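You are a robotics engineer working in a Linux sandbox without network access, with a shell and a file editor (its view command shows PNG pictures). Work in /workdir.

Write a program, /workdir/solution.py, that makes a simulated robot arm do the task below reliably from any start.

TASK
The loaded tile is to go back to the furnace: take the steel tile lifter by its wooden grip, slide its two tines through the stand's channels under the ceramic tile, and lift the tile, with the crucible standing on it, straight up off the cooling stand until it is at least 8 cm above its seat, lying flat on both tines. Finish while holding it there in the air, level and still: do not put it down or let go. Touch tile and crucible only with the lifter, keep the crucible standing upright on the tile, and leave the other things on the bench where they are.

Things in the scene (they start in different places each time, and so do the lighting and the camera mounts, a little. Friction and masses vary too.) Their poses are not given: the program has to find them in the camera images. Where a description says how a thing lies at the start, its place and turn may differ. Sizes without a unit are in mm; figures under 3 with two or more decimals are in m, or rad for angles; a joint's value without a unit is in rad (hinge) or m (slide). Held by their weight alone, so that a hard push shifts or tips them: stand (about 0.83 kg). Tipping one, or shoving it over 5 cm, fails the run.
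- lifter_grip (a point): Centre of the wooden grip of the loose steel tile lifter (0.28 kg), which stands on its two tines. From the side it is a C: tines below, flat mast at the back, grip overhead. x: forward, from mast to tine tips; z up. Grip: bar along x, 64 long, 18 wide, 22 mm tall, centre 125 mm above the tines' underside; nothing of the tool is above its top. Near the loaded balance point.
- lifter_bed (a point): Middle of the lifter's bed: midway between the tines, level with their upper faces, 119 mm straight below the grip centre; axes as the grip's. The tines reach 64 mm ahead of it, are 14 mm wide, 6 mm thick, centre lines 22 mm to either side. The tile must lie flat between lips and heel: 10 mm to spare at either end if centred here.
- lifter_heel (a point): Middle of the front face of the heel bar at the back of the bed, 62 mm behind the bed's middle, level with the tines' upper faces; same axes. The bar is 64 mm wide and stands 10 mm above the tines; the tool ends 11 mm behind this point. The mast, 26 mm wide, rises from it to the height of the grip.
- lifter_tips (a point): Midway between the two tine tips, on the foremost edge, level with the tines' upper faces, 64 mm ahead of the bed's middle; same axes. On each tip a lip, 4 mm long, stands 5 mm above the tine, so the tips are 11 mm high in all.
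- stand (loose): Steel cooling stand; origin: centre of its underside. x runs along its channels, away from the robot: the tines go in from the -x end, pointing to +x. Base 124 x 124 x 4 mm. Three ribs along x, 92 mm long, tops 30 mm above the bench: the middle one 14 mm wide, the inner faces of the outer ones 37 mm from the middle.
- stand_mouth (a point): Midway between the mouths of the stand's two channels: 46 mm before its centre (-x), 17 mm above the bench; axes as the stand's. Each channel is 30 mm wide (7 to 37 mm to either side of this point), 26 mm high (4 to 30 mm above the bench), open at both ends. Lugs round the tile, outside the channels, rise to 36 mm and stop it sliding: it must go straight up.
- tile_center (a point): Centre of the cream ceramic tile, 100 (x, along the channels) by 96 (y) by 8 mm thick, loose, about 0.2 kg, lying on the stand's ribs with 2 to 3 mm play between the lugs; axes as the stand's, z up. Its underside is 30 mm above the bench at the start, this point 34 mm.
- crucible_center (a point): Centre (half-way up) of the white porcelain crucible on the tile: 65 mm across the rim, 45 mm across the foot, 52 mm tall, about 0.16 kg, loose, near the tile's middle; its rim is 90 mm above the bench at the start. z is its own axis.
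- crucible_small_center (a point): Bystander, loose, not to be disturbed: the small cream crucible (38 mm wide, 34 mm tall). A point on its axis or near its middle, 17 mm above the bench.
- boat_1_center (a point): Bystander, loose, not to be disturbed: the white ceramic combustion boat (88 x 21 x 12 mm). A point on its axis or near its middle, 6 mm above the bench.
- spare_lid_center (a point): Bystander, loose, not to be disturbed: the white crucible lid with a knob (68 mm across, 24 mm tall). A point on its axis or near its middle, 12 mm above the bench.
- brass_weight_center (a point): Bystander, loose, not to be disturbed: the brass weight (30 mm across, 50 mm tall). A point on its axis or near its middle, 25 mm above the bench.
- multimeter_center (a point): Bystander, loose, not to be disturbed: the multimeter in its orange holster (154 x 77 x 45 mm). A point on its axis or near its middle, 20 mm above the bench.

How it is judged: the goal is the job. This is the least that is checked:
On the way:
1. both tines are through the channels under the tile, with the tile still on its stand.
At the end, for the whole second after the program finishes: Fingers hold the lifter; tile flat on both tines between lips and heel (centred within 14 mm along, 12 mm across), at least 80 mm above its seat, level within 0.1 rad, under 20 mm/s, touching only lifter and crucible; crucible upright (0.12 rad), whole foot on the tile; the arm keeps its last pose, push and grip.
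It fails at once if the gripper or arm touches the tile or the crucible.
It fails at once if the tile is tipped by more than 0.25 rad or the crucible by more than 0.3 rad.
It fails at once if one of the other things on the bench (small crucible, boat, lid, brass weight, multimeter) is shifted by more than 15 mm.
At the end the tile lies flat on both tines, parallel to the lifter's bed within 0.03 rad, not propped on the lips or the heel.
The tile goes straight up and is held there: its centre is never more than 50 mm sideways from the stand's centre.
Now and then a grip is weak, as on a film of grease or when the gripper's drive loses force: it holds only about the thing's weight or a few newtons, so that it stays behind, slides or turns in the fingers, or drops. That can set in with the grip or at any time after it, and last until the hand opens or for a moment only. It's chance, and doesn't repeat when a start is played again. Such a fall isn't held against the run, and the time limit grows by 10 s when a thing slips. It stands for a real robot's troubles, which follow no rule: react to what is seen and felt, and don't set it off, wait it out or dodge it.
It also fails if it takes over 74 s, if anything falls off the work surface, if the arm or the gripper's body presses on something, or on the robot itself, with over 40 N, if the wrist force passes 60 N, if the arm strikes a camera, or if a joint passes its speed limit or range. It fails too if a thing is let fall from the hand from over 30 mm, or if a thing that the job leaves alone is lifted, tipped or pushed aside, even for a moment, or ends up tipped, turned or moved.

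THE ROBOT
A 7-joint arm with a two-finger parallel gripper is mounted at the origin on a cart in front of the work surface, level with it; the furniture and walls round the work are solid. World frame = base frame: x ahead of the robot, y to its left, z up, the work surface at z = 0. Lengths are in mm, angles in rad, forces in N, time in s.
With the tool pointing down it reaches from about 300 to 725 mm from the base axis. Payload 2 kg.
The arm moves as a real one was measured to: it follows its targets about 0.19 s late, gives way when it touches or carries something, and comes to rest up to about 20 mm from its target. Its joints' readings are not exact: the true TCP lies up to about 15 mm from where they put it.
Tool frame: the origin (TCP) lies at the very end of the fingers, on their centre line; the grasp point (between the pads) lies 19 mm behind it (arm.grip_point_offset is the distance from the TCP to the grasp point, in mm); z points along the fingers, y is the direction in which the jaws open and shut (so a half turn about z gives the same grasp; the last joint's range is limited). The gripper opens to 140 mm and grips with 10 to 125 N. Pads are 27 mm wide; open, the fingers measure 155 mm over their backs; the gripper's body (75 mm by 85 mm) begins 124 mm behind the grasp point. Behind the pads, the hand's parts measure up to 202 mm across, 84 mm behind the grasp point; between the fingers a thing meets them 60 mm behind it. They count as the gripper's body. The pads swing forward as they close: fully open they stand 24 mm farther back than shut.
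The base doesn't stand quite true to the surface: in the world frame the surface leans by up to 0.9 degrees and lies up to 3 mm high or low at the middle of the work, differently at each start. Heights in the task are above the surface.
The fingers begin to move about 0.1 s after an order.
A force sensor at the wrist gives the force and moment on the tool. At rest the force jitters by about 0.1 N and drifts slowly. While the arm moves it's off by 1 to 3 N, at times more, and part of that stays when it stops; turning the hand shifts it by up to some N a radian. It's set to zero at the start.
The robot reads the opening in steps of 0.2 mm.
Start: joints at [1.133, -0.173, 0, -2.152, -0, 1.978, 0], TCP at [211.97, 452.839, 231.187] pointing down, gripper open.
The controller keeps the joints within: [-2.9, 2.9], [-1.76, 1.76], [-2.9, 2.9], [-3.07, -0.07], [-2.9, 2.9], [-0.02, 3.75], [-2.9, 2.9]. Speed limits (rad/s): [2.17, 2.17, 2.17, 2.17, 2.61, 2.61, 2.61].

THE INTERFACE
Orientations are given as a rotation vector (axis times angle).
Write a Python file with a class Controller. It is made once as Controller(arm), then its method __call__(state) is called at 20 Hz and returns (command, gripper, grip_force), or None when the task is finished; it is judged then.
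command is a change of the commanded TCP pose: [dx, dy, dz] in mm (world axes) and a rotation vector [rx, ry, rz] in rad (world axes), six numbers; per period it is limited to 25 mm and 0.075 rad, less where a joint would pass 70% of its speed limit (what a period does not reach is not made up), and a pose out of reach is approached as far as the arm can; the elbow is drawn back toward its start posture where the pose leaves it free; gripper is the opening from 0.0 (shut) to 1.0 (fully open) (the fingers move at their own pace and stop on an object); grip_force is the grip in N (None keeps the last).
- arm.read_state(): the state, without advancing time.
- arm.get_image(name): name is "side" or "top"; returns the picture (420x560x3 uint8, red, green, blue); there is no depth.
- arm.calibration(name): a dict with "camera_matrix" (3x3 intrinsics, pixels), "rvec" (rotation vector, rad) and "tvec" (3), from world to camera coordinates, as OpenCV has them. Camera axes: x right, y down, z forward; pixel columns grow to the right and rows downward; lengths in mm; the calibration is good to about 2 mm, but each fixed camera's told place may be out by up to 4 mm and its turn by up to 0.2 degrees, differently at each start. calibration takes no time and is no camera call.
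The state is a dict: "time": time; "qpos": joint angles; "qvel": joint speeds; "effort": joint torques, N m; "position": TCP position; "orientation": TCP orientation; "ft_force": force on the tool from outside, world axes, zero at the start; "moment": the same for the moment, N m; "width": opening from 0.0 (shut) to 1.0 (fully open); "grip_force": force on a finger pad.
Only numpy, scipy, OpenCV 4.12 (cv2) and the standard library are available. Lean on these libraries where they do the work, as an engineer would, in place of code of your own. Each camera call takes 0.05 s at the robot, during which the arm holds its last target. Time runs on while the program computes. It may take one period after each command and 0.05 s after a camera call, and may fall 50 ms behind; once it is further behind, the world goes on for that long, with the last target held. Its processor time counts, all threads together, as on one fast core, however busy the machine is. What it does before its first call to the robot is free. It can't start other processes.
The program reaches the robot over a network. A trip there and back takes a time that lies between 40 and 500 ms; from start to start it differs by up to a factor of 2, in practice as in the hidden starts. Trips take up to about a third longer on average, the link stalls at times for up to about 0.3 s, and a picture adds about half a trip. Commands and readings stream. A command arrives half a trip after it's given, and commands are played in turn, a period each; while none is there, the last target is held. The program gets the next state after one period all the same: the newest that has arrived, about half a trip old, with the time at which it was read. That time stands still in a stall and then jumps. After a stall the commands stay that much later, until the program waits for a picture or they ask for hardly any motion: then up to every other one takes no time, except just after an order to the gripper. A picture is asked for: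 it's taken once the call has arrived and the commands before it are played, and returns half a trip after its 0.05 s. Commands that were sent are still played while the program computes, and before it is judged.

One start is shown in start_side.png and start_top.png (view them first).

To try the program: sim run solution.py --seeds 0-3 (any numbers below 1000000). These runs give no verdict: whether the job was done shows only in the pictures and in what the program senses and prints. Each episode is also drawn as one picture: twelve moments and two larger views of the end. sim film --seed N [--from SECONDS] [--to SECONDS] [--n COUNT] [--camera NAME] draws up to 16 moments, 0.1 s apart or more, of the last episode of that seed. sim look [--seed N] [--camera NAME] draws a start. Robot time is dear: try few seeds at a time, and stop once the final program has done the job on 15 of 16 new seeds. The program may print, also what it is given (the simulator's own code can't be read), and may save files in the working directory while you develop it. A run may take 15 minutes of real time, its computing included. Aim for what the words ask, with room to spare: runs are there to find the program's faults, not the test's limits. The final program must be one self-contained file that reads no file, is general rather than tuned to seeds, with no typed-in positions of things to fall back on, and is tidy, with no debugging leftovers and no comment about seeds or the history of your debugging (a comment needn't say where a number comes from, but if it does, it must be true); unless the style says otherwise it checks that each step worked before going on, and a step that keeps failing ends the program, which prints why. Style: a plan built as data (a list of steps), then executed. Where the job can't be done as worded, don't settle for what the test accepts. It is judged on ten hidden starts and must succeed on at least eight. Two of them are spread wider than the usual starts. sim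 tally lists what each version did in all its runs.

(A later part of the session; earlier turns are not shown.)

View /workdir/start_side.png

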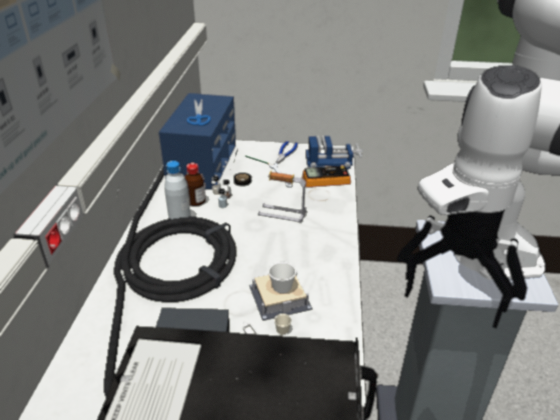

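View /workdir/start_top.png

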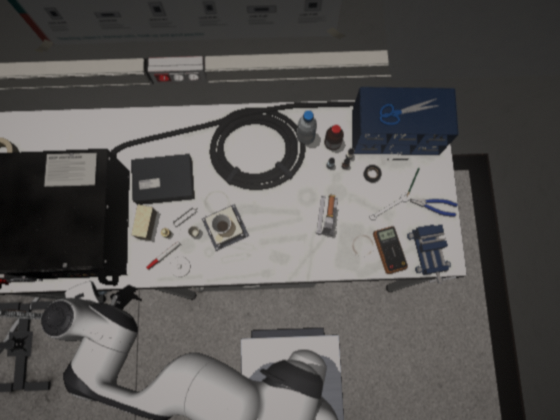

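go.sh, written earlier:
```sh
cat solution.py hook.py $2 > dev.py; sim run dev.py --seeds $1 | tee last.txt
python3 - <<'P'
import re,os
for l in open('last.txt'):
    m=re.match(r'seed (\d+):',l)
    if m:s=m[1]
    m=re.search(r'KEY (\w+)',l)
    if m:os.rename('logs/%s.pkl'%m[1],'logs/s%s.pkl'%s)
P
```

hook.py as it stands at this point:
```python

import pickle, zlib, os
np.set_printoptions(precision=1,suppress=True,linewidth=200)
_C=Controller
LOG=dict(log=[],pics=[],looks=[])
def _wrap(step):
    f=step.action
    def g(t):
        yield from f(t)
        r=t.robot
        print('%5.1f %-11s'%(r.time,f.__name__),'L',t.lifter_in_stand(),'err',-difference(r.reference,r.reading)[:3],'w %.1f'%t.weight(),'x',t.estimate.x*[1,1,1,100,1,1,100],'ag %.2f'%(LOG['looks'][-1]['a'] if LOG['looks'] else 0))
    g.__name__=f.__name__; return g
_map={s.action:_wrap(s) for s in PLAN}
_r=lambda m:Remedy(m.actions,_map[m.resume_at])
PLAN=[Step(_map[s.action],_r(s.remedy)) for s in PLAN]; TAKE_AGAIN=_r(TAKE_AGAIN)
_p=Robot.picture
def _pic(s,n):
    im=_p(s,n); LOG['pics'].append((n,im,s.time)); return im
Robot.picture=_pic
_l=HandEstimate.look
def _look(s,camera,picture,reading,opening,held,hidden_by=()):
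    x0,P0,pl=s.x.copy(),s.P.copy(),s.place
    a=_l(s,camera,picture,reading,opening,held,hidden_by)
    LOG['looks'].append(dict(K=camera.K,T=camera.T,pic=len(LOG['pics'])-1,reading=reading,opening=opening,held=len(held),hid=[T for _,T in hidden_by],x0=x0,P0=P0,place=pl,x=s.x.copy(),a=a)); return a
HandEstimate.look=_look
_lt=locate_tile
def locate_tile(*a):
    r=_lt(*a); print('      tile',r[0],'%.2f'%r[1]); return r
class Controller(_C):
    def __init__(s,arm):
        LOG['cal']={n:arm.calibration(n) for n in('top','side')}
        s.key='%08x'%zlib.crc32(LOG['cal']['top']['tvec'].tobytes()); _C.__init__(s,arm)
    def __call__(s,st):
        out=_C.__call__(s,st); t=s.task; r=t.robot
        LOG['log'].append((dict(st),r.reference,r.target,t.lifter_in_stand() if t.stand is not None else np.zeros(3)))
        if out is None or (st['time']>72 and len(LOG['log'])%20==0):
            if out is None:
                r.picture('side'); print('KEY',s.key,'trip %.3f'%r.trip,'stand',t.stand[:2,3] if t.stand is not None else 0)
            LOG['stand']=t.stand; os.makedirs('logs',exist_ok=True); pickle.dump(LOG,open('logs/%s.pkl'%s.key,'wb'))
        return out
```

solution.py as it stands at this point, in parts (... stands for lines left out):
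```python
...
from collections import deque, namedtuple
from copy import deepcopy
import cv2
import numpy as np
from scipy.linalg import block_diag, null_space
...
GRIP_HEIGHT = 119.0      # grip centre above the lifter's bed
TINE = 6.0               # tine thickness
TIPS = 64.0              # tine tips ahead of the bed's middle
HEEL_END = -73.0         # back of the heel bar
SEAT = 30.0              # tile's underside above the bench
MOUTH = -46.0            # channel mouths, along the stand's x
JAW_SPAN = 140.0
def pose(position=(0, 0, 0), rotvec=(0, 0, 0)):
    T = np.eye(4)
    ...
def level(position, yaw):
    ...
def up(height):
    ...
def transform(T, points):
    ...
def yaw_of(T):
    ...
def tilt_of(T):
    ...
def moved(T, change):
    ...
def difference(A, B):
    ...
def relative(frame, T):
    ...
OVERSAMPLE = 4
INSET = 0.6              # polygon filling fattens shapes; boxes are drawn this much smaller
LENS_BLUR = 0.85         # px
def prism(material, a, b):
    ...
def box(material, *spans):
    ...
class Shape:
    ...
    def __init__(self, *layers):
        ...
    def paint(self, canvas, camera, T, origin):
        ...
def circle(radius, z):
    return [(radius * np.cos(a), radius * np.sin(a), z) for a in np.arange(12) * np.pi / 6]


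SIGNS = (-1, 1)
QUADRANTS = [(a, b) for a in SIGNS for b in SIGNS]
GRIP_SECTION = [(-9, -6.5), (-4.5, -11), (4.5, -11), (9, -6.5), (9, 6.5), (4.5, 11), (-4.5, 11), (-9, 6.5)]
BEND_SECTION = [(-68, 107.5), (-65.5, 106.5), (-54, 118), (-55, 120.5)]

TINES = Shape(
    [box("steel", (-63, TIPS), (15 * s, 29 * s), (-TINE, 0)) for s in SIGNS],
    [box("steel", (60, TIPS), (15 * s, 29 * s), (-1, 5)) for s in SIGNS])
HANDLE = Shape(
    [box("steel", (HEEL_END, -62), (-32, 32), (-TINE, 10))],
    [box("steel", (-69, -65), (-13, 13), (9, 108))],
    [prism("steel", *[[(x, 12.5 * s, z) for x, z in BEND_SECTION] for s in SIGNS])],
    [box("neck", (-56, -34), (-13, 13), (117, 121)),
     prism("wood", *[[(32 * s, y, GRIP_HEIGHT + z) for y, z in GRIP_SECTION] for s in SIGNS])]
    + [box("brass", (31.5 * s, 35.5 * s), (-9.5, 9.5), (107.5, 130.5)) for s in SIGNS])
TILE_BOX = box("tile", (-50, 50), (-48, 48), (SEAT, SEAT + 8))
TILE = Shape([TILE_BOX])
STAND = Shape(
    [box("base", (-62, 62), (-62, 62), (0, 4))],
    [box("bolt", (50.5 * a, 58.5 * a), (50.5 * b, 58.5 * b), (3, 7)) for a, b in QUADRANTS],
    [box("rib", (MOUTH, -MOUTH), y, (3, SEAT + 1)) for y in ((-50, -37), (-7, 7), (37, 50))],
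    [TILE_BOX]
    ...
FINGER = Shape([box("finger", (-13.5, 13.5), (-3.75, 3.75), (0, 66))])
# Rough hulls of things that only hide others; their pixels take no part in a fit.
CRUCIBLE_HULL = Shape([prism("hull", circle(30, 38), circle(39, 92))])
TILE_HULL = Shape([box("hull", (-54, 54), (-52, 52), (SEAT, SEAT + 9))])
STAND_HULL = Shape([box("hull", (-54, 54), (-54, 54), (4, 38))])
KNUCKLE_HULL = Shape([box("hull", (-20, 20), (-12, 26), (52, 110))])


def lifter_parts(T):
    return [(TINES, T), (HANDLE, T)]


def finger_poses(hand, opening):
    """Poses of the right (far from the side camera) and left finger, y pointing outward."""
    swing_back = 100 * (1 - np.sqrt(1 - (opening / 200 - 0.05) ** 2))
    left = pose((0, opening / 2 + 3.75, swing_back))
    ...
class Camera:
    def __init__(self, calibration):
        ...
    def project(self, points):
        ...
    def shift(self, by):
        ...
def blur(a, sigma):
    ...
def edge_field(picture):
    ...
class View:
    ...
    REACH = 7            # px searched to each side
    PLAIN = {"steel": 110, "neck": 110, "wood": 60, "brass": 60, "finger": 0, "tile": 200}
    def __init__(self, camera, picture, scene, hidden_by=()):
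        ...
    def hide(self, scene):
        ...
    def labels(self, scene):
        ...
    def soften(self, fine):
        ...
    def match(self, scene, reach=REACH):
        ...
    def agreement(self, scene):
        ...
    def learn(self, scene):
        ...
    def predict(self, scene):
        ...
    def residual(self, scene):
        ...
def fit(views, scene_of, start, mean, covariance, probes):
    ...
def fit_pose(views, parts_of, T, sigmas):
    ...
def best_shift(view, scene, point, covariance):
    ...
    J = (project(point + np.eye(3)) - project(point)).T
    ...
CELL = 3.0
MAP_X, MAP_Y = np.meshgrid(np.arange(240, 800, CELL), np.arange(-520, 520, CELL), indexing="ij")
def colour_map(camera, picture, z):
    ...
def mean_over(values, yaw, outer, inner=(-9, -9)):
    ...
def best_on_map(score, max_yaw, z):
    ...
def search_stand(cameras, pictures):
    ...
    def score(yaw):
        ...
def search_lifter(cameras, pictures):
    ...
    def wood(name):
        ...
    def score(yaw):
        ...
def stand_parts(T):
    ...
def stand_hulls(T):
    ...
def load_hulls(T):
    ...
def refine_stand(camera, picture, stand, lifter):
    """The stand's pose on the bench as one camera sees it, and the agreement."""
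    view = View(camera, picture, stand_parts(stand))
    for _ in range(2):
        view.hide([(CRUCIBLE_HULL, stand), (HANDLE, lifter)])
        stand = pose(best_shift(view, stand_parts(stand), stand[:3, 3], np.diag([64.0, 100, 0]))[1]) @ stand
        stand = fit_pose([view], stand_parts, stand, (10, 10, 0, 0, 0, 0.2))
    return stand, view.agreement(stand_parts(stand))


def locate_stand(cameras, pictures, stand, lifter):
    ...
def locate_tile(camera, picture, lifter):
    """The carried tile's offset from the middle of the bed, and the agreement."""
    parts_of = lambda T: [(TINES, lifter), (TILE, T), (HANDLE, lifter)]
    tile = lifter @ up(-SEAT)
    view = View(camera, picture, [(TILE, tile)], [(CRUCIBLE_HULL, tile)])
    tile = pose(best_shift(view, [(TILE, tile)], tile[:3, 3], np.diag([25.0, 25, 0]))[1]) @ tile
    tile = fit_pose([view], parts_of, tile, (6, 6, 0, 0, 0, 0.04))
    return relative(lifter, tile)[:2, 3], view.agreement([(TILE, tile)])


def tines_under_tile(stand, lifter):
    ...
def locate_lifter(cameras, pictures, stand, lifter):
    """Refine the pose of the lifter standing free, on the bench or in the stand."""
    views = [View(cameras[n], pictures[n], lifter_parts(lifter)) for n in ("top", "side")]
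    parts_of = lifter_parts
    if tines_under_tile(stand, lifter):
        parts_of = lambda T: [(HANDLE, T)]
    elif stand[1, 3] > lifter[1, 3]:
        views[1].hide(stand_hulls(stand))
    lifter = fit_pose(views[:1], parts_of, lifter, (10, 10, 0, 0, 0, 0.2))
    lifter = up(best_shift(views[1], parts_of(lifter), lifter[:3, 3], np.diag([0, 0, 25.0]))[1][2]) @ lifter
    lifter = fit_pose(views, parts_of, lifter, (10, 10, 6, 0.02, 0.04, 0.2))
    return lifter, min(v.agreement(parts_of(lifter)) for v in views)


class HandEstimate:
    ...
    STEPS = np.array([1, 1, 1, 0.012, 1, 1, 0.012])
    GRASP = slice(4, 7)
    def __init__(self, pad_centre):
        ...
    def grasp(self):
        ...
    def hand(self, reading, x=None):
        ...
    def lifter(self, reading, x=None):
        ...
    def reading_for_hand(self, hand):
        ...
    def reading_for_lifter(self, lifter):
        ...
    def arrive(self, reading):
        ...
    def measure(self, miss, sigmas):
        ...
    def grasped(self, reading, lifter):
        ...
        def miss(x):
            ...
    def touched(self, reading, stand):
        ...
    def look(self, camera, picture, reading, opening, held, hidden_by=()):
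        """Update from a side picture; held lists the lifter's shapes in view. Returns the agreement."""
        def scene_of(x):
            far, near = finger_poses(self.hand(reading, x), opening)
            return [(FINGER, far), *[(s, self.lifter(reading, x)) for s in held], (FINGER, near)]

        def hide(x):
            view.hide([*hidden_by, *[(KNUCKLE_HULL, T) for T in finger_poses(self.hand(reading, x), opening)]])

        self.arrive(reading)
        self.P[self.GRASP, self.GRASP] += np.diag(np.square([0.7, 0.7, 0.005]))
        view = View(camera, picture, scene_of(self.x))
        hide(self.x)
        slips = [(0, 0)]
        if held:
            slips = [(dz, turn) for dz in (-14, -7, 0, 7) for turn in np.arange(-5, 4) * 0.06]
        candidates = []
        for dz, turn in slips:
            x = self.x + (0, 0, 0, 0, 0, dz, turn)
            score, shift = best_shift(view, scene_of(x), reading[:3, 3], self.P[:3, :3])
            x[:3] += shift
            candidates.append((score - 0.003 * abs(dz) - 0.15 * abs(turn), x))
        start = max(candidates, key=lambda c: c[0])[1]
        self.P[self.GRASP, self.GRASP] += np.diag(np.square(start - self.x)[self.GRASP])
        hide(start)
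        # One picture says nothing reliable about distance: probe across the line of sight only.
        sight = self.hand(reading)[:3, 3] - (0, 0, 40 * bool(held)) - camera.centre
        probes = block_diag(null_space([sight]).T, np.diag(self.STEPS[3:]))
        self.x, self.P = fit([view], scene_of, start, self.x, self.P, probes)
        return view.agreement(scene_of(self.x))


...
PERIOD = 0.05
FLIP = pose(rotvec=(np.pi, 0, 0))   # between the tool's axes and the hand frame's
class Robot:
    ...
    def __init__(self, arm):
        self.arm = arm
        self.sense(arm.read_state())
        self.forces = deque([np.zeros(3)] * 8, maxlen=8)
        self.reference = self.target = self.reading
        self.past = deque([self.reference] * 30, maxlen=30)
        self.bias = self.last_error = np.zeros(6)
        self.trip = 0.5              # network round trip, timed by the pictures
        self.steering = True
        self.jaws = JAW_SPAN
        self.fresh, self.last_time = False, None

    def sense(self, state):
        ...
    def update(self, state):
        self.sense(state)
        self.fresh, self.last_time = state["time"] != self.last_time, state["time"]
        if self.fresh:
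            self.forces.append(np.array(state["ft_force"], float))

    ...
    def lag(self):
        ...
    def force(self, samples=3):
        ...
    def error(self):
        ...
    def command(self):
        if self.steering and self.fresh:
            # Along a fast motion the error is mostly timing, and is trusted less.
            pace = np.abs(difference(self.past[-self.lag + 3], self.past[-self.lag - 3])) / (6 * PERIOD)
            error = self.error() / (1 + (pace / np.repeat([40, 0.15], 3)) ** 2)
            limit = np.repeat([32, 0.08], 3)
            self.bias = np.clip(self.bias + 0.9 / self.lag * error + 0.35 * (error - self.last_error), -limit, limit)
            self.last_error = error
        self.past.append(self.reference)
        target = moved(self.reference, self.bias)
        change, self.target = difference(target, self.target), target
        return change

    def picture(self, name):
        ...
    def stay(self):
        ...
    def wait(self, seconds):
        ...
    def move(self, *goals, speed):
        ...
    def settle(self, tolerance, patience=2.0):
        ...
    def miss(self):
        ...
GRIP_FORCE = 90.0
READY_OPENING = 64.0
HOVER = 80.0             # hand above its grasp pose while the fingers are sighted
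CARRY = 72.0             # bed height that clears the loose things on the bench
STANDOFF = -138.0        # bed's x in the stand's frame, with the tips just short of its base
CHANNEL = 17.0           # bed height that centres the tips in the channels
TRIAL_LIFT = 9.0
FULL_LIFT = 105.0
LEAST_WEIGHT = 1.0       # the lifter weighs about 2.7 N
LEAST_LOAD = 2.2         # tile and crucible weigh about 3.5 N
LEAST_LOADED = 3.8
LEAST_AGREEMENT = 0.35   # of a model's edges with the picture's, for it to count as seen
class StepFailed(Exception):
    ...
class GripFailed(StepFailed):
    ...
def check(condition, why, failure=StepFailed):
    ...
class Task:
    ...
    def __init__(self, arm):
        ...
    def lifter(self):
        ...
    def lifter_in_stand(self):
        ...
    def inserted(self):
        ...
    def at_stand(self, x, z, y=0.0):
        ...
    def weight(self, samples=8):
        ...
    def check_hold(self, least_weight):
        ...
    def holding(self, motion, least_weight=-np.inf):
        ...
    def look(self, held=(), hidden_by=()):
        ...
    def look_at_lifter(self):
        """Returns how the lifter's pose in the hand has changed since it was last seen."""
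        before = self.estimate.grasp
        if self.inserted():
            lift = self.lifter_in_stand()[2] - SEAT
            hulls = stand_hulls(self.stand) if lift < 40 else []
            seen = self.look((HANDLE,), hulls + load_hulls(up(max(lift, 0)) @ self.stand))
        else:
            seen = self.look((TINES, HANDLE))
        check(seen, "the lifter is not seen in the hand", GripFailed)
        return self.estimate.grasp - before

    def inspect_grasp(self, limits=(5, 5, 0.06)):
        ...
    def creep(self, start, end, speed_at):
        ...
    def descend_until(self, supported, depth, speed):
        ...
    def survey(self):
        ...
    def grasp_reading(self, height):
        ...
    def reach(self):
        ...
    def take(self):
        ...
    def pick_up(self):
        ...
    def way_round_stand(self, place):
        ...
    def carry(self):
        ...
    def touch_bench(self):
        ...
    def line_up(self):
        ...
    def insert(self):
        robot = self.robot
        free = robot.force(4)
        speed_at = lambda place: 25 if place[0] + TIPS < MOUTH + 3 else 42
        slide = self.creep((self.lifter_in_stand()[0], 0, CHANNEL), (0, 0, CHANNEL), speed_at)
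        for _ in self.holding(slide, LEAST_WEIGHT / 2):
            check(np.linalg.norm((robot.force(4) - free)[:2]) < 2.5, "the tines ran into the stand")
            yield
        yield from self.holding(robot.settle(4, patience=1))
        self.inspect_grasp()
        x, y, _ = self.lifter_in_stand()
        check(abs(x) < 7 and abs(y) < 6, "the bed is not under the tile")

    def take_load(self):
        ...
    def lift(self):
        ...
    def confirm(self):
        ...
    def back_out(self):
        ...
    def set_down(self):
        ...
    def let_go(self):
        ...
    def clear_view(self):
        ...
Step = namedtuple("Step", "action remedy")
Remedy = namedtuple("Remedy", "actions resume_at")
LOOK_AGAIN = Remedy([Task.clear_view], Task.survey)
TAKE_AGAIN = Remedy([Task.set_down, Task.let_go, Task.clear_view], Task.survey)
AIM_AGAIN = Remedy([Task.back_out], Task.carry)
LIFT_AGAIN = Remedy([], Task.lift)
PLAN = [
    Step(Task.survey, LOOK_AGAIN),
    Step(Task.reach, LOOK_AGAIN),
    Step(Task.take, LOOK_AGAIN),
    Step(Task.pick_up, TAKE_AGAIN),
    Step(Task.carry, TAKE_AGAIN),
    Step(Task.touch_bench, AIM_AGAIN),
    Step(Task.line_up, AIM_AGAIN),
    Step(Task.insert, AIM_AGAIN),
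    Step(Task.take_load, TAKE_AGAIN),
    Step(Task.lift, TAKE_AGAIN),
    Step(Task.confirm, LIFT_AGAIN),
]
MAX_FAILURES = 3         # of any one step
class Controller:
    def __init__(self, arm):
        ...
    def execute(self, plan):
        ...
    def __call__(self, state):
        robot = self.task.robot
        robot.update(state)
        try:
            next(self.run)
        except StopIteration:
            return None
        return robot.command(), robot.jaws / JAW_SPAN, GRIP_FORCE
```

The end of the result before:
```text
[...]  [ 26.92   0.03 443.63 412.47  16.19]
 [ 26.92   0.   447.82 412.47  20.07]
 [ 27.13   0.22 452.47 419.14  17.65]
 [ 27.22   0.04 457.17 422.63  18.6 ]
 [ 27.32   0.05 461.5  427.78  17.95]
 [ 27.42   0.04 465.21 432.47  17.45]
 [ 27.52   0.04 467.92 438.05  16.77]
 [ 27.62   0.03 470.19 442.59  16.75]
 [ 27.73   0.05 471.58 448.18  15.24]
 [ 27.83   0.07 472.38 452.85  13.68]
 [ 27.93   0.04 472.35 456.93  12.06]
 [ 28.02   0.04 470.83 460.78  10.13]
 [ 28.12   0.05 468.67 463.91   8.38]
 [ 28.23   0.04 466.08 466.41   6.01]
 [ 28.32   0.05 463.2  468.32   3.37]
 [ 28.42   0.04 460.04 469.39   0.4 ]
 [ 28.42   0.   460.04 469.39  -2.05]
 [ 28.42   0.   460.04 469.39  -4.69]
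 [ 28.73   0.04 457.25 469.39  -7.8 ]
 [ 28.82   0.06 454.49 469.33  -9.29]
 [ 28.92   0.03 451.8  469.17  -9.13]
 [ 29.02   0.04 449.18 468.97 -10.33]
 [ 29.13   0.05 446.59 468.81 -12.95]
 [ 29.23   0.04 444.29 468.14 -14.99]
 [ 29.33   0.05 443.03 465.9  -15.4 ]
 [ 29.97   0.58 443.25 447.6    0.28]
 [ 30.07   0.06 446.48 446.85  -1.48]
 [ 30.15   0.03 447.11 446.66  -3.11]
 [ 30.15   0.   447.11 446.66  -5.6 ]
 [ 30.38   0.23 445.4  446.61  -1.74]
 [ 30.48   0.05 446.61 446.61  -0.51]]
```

```bash
cd /workdir; python3 - <<'E'
s=open('solution.py').read()
def rep(a,b,n=1):
    global s
    assert s.count(a)==n,(a,s.count(a))
    s=s.replace(a,b)
rep('''HANDLE = Shape(
''','''MAST = Shape(
''')
rep(''' for s in SIGNS])],
    [box("neck"''',''' for s in SIGNS])])
GRIP = Shape(
    [box("neck"''')
rep('''def lifter_parts(T):
    return [(TINES, T), (HANDLE, T)]
''','''def handle_parts(T):
    return [(MAST, T), (GRIP, T)]


def lifter_parts(T):
    return [(TINES, T), *handle_parts(T)]
''')
rep("(HANDLE, lifter)])","*handle_parts(lifter)])")
rep("(HANDLE, lifter)]","*handle_parts(lifter)]")
rep("parts_of = lambda T: [(HANDLE, T)]","parts_of = handle_parts")
rep("return lifter, min(v.agreement(parts_of(lifter)) for v in views)","return lifter, np.mean([v.agreement(parts_of(lifter)) for v in views])")
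rep("self.look((HANDLE,),","self.look((MAST, GRIP),")
rep("self.look((TINES, HANDLE))","self.look((TINES, MAST, GRIP))")
rep("        def scene_of(x):","        def scene_of(x, shapes=held):")
rep("for s in held], (FINGER","for s in shapes], (FINGER")
rep("        return view.agreement(scene_of(self.x))","        # The steel can vanish against a shadow, so grip and fingers alone may vouch for the fit.\n        return max(view.agreement(scene_of(self.x, shapes)) for shapes in (held, held[-1:]))")
rep('''        self.sense(state)
        self.fresh, self.last_time = state["time"] != self.last_time, state["time"]
        if self.fresh:
            self.forces.append(np.array(state["ft_force"], float))
''','''        """Take in a state. Returns False while the arm should rest for the network's sake.

        A stall leaves a backlog of commands, which two periods of rest shorten by one."""
        self.sense(state)
        if self.time == self.last_time:
            self.rest = min(self.rest + 2, 14)
        else:
            self.forces.append(np.array(state["ft_force"], float))
        self.last_time = self.time
        self.resting, self.rest = self.rest > 0, max(self.rest - 1, 0)
        return not self.resting
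''')
rep("        self.fresh, self.last_time = False, None\n","        self.last_time, self.rest, self.resting = None, 0, False\n")
rep("if self.steering and self.fresh:","if self.steering and not self.resting:")
rep('''        robot.update(state)
        try:
            next(self.run)
        except StopIteration:
            return None
''','''        if robot.update(state):
            try:
                next(self.run)
            except StopIteration:
                return None
''')
rep('''        yield from self.holding(robot.settle(4, patience=1))
        self.inspect_grasp()
        x, y, _ = self.lifter_in_stand()
        check(abs(x) < 7 and abs(y) < 6,''','''        yield from self.holding(robot.settle(4))
        self.inspect_grasp()
        x, y, _ = self.lifter_in_stand()
        check(abs(x) < 9 and abs(y) < 7,''')
open('solution.py','w').write(s)
E
sed -i 's/(HANDLE,A)/*handle_parts(A)/' t3.py
sed -i "s/s.key='%08x'\(.*\); _C/s.key='%08x'\1; print('KEY',s.key); _C/; s/print('KEY',s.key,'trip/print('trip/" hook.py
cat > probe.py <<'E'

def probe(t):
    r=t.robot
    for name,ax,sg in(('y+',1,1),('y-',1,-1),('z-',2,-1),('z+',2,1)):
        yield from r.wait(.4)
        f0=r.force(8);p=np.array([0,0,CHANNEL])
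        for i in range(100):
            p[ax]+=sg*.25; r.reference=t.at_stand(p[0],p[2],p[1]); yield
            if -sg*((r.force(4)-f0)@t.stand[:3,:3])[ax]>1.1:break
        L=relative(t.stand,t.lifter());print('PROBE',name,L[:3,3]-[0,0,CHANNEL],'yaw %.3f pitch %.3f'%(yaw_of(L),-L[2,0]))
        yield from r.move(t.at_stand(0,CHANNEL),speed=30); yield from r.settle(2.5,1.5)
PLAN.insert(8,Step(probe,TAKE_AGAIN))
E
bash go.sh 12-15 probe.py | grep -v -E "survey|reach|take |pick_up|line_up|drawn"
```

```text
seed 12: ran (52.28 s, 1.81 s of it while the program computed)
  peaks (forces smoothed over 0.04 s; joint_speed as a share of its limit): {'wrist_N': 7.1, 'joint_speed': 0.18}
  printed:
    KEY 3e8aa1f9
     15.3 carry       L [-132.5    0.5   71.2] err [ 1.9 -0.5 -0.8] w 3.0 x [-1.2  5.  -7.1  0.7 -0.5 20.6 -0.8] ag 0.72
     18.5 touch_bench L [-138.6   -1.7    6. ] err [ 0. -0.  0.] w -0.0 x [-1.6  3.5 -7.7  0.9 -0.9 20.4 -0.7] ag 0.72
     25.7 insert      L [ 6.4  0.5 15.9] err [ 1.5 -0.3 -0.2] w 2.9 x [-1.4  4.1 -8.5  0.9 -0.8 20.2 -4.7] ag 0.86
    PROBE y+ [ 1.4  3.  -0.9] yaw -0.004 pitch 0.001
    PROBE y- [ -2.5 -12.9   0.3] yaw 0.000 pitch 0.002
    PROBE z- [ 1.2 -0.4 -5.6] yaw -0.002 pitch -0.000
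    PROBE z+ [ 0.3 -0.3 10.8] yaw 0.000 pitch 0.001
     46.7 take_load   L [ 1.1  0.2 38.1] err [ 1.2 -0.5 -0.1] w 6.4 x [-1.4  4.6 -9.5  0.9 -0.8 20.4 -4.6] ag 0.84
     50.0 lift        L [  0.2   0.5 138.9] err [0.1 0.5 3.9] w 6.4 x [-1.4  4.6 -9.5  0.9 -0.8 20.4 -4.6] ag 0.84
          tile [ 0.7 -6.1] 0.51
     50.8 confirm     L [ -1.    1.  136.3] err [-2.   1.   1.1] w 6.3 x [ 0.   4.6 -9.2  1.  -0.6 20.3 -4.8] ag 0.69
    50.8 s: done, holding the tile above its stand.
    trip 0.072 stand [ 590.8 -148.6]
seed 13: ran (57.95 s, 2.1 s of it while the program computed)
  peaks (forces smoothed over 0.04 s; joint_speed as a share of its limit): {'wrist_N': 6.41, 'joint_speed': 0.26}
  printed:
    KEY bfe17057
     18.4 carry       L [-137.9   -4.4   69.2] err [-2.6 -2.6 -3.2] w 2.7 x [-1.4  2.8 -3.   1.2  1.1 18.5  0.8] ag 0.83
     21.9 touch_bench L [-138.4   -1.3    6.1] err [-0. -0.  0.] w -1.1 x [-2.1  1.6 -3.3  1.2  0.7 18.4  1. ] ag 0.90
     30.4 insert      L [ 2.   0.4 16.3] err [ 2.  -0.3 -0.6] w 2.7 x [-2.1  1.7 -3.3  1.3  0.8 18.4  0.9] ag 0.77
    PROBE y+ [ 1.7  2.8 -0.7] yaw 0.005 pitch 0.001
    PROBE y- [ -1.  -12.7  -0.3] yaw 0.001 pitch 0.003
    PROBE z- [-0.8 -0.  -6.8] yaw -0.000 pitch 0.002
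    PROBE z+ [-0.6 -0.  12. ] yaw -0.000 pitch 0.002
     53.0 take_load   L [-0.5  0.3 39.6] err [-0.9  0.3  1.1] w 5.8 x [-1.9  1.9 -3.7  1.4  1.  18.2  0.7] ag 0.68
     55.6 lift        L [  0.4  -0.  136.4] err [ 0.3 -0.1  1.4] w 5.7 x [-1.9  1.9 -3.7  1.4  1.  18.2  0.7] ag 0.68
          tile [ 0.3 -4.3] 0.52
     56.4 confirm     L [  1.6   0.6 136.6] err [-0.1 -0.1  1.3] w 6.0 x [-0.4  2.2 -3.9  1.4  1.2 18.6  0.6] ag 0.65
    56.4 s: done, holding the tile above its stand.
    trip 0.100 stand [ 540.3 -109.5]
seed 14: ran (67.98 s, 2.25 s of it while the program computed)
  peaks (forces smoothed over 0.04 s; joint_speed as a share of its limit): {'wrist_N': 6.86, 'joint_speed': 0.21}
  printed:
    KEY cc9b8c45
     30.4 carry       L [-133.4   -1.6   73.2] err [ 0.4 -0.3  1.4] w 2.9 x [-3.1  7.8 -6.   0.7 -0.6 16.   0.2] ag 0.69
     33.6 touch_bench L [-138.1   -0.9    6. ] err [-0.  0.  0.] w -0.3 x [-3.5  7.1 -6.4  0.7 -0.7 15.7  0.1] ag 0.59
     41.4 insert      L [ 1.6  1.8 16.9] err [ 1.7  1.5 -0. ] w 2.8 x [-4.1  7.2 -6.4  0.7 -0.8 15.7 -0.2] ag 0.74
    PROBE y+ [ 1.9  4.4 -0.3] yaw -0.001 pitch 0.001
    PROBE y- [  1.2 -11.2  -0.4] yaw -0.001 pitch -0.002
    PROBE z- [-0.6  0.4 -6.5] yaw -0.000 pitch -0.000
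    PROBE z+ [-0.5  0.2 11.6] yaw -0.000 pitch 0.001
     62.9 take_load   L [ 0.5 -0.1 39.5] err [ 0.  -0.3  1. ] w 6.4 x [-4.   7.5 -6.8  0.7 -0.8 15.6 -0.6] ag 0.67
     65.5 lift        L [  0.6   0.8 135.2] err [0.4 0.7 0.2] w 6.2 x [-4.   7.5 -6.8  0.7 -0.8 15.6 -0.6] ag 0.67
          tile [-3.  -1.3] 0.45
     66.4 confirm     L [  1.5   0.8 134.9] err [-0.   0.8  0.1] w 6.6 x [-3.1  7.4 -6.5  0.6 -0.9 15.2 -1. ] ag 0.72
    66.4 s: done, holding the tile above its stand.
    trip 0.083 stand [ 492.5 -157.3]
seed 15: ran (58.37 s, 1.75 s of it while the program computed)
  peaks (forces smoothed over 0.04 s; joint_speed as a share of its limit): {'wrist_N': 7.09, 'joint_speed': 0.31}
  printed:
    KEY d3e401e3
     19.5 carry       L [-140.2    2.9   72. ] err [3.  1.7 0.8] w 3.5 x [-5.2  4.2 -4.5  1.4  9.9 29.3 -1.9] ag 0.87
     22.5 touch_bench L [-137.6   -1.4    6. ] err [-0.  0.  0.] w 0.2 x [-5.8  2.5 -5.8  1.5 10.  29.2 -1.8] ag 0.82
     30.1 insert      L [ 3.6 -0.8 15.7] err [ 2.8 -2.   0.1] w 3.3 x [-5.6  3.6 -6.9  1.6 10.  28.9 -2. ] ag 0.82
    PROBE y+ [-0.9  5.6  0.9] yaw 0.007 pitch 0.002
    PROBE y- [ -0.  -10.2   0.3] yaw -0.001 pitch -0.001
    PROBE z- [-0.2 -0.8 -8.5] yaw -0.000 pitch -0.003
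    PROBE z+ [-1.3 -0.6 10. ] yaw -0.001 pitch 0.001
     53.5 take_load   L [ 1.2  1.1 39.8] err [1.2 0.8 1.1] w 7.1 x [-5.8  3.7 -7.2  1.7 10.2 28.8 -2.2] ag 0.88
     56.0 lift        L [  0.    0.4 138. ] err [0.  0.2 3. ] w 6.7 x [-5.8  3.7 -7.2  1.7 10.2 28.8 -2.2] ag 0.88
          tile [ 1.9 -1.8] 0.69
     56.8 confirm     L [  1.3   0.3 137.6] err [-0.3  0.1  2.9] w 7.1 x [-5.2  3.7 -7.4  1.9 10.8 28.7 -2.5] ag 0.91
    56.8 s: done, holding the tile above its stand.
    trip 0.072 stand [518.5 251.6]
4 run
```

```bash
cd /workdir; cat > t5.py <<'E'
from solution import *;import pickle,sys
np.set_printoptions(precision=1,suppress=True,linewidth=200)
o=[]
def ov(cam,im,c,items,Z=8,h=38):
    u,v=cam.project(c).astype(int);a=cv2.resize(((im[v-h:v+h,u-h:u+h,::-1]/255)**.8*255).astype(np.uint8),None,fx=Z,fy=Z,interpolation=cv2.INTER_CUBIC)
    for T,line in items: cv2.polylines(a,[((cam.project(transform(T,line))-[u-h,v-h]+.5)*Z-.5).astype(np.int32)],True,(0,0,255),1)
    return a
sq=lambda x,y,z,y0=0:[(-x,y0-y,z),(x,y0-y,z),(x,y0+y,z),(-x,y0+y,z)]
for sd in sys.argv[1:]:
    d=pickle.load(open('logs/s%s.pkl'%sd,'rb'));S=d['stand'];LK=d['looks']
    k=LK[-1];cam=Camera(d['cal']['side']);cam.T=k['T'];cam.centre=np.linalg.inv(cam.T)[:3,3];E=HandEstimate(18.8)
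    im0=[p[1] for p in d['pics'] if p[0]=='side'][0]
    kt=[k for k in LK if k['held']==3][-1];Lt=E.lifter(kt['reading'],kt['x']);imt=d['pics'][kt['pic']][1]
    Lf=E.lifter(k['reading'],k['x']);imf=d['pics'][k['pic']][1]
    f=lambda im,parts,T,sig,hid=():difference(fit_pose([View(cam,im,parts(T),hid)],parts,T,sig),T)
    TL=lambda T:[(TILE,T)]
    print(sd,'stand@touch',f(imt,stand_parts,S,(9,9,0,0,0,.1),[(CRUCIBLE_HULL,S)])[:2],'tile@start',f(im0,TL,S,(9,9,0,0,0,.1),[(CRUCIBLE_HULL,S)])[:2],
      'tines@touch',f(imt,lambda T:[(TINES,T)],Lt,(9,9,0,0,0,.03),handle_parts(Lt))[[0,1,5]]*[1,1,100],'roll',f(imt,lifter_parts,Lt,(9,9,0,.05,.02,.03),[(FINGER,x) for x in finger_poses(E.hand(kt['reading'],kt['x']),16)])*[1,1,1,100,100,100])
    tn=lambda L:[(L,sq(64,7,0,22)),(L,sq(64,7,0,-22)),(L,sq(32,9,130)),(L,[(-32,9,108),(32,9,108)])]
    o.append(np.hstack([ov(cam,im0,S[:3,3]+[0,0,30],[(S,sq(62,62,0)),(S,sq(50,48,38))]),ov(cam,imt,Lt[:3,3]+[0,0,60],tn(Lt)),ov(cam,imf,Lf[:3,3]+[0,0,55],tn(Lf)+[(Lf,sq(50,48,8))])]))
cv2.imwrite('o2.png',np.vstack(o[:3]))
E
python3 t5.py 12 13 14 15 11 1; grep -A12 "seed 14" last.txt | cut -c1-160
```

View /workdir/o2.png

```text
12 stand@touch [0.3 0.2] tile@start [1.8 0.8] tines@touch [0.1 0.8 1.4] roll [ 0.3  0.6  0.   2.1 -0.6  1.8]
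13 stand@touch [-0.1  0.5] tile@start [0.6 1.6] tines@touch [-0.9  0.8  0.9] roll [-0.2  0.6  0.   1.2  0.   0.4]
14 stand@touch [-0.6 -1. ] tile@start [2.2 3.5] tines@touch [-2.1  1.1  0.9] roll [-0.2  1.3  0.   1.6 -0.3  0.6]
15 stand@touch [0. 0.] tile@start [0.3 1.4] tines@touch [-0.4  0.5  0.7] roll [-0.3  0.4  0.   0.8  0.2  0.3]
seed 14: ran (67.98 s, 2.25 s of it while the program computed)
  peaks (forces smoothed over 0.04 s; joint_speed as a share of its limit): {'wrist_N': 6.86, 'joint_speed': 0.21}
  printed:
    KEY cc9b8c45
      0.4 survey      L [-180.9  645.7  131.2] err [ 0. -0.  0.] w -0.0 x [ 0.   0.   0.   0.   0.  18.8  0. ] ag 0.00
      5.5 reach       L [ 69.4 352.7  76.6] err [ 0.3  0.3 -0.3] w -0.0 x [-8.9  4.9 -7.4 -0.   0.  18.8  0. ] ag 1.02
    9.2 s: take failed: the gripper lost its force
     15.0 survey      L [-190.1  649.5  120.5] err [-0.6 -4.3 -3. ] w 0.4 x [-8.9  4.9 -7.4 -0.  -0.2 18.4 -1.4] ag 1.02
     19.8 reach       L [ 80.3 352.5  83.7] err [ 0.2  0.4 -0.2] w 0.0 x [-8.9  5.2 -7.8 -0.  -0.2 18.6 -1.4] ag 1.05
     23.4 take        L [ 79.  352.3   4.4] err [-0. -0. -0.] w -3.0 x [-8.9  5.2 -7.8 -0.  -0.5 18.6 -0.9] ag 1.05
     25.7 pick_up     L [ 80.4 357.   69.9] err [0.8 1.3 0.2] w 3.2 x [-8.2  8.4 -6.1  0.7 -0.3 16.1  0.4] ag 0.95
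     30.4 carry       L [-133.4   -1.6   73.2] err [ 0.4 -0.3  1.4] w 2.9 x [-3.1  7.8 -6.   0.7 -0.6 16.   0.2] ag 0.69
     33.6 touch_bench L [-138.1   -0.9    6. ] err [-0.  0.  0.] w -0.3 x [-3.5  7.1 -6.4  0.7 -0.7 15.7  0.1] ag 0.59
--
seed 14 drawn, picture: /workdir/pics/film_30_14.png
seed 15 drawn, picture: /workdir/pics/film_30_15.png
4 run
Traceback (most recent call last):
  File "/workdir/t5.py", line 13, in <module>
    kt=[k for k in LK if k['held']==3][-1];Lt=E.lifter(kt['reading'],kt['x']);imt=d['pics'][kt['pic']][1]
       ~~~~~~~~~~~~~~~~~~~~~~~~~~~~~~~^^^^
IndexError: list index out of range
```

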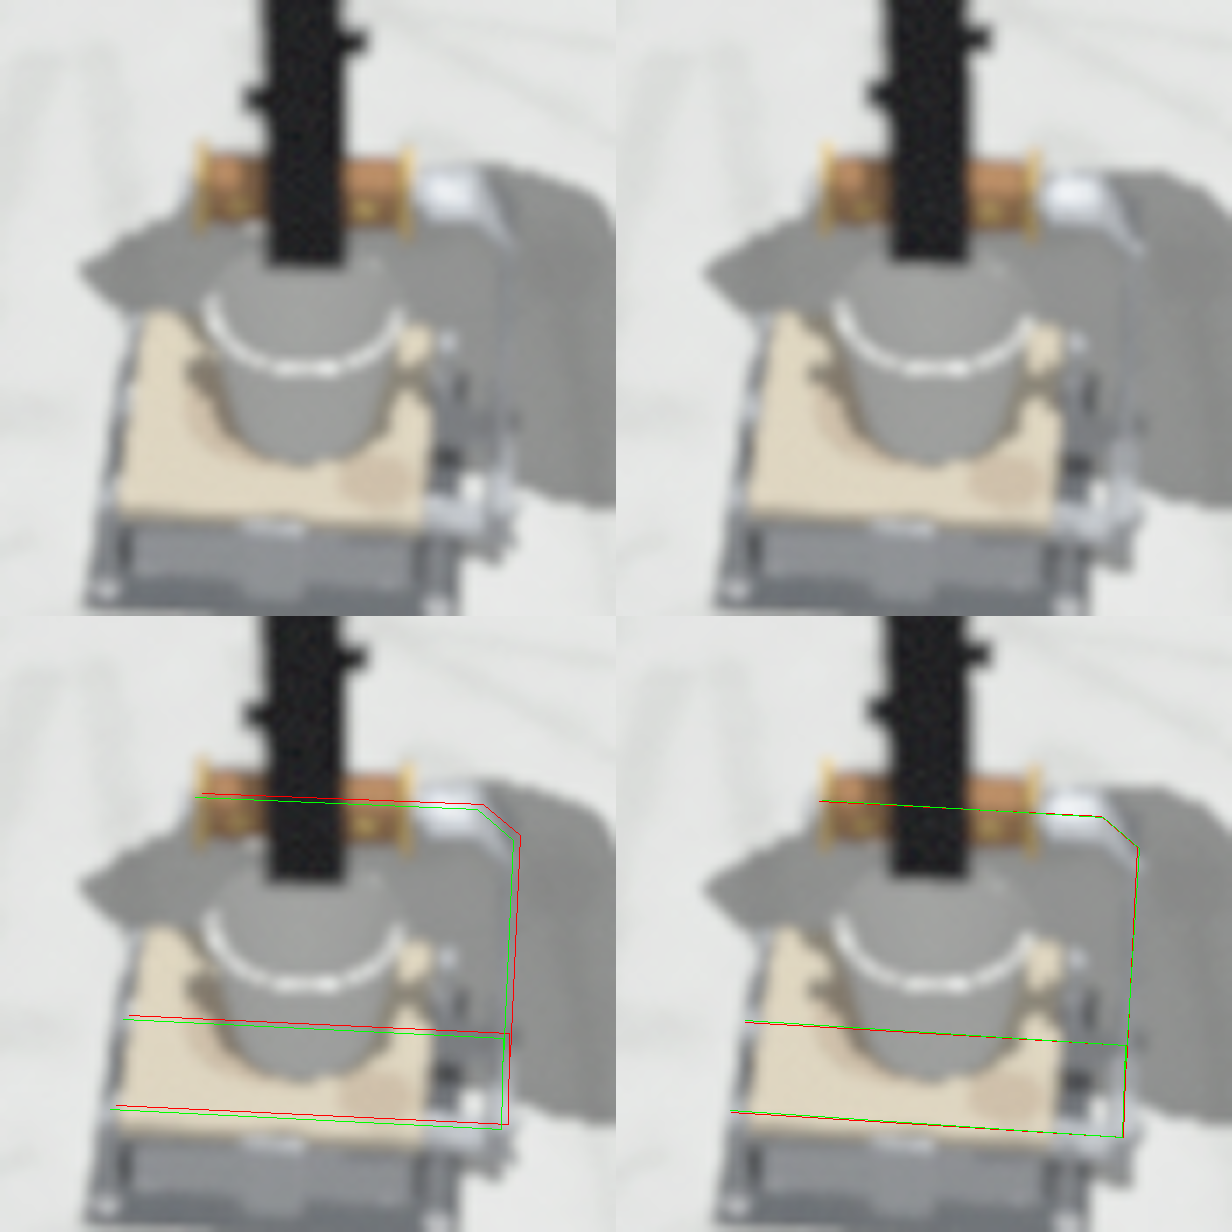

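```bash
cd /workdir; python3 t5.py 12 13 15 >/dev/null
```

View /workdir/o2.png

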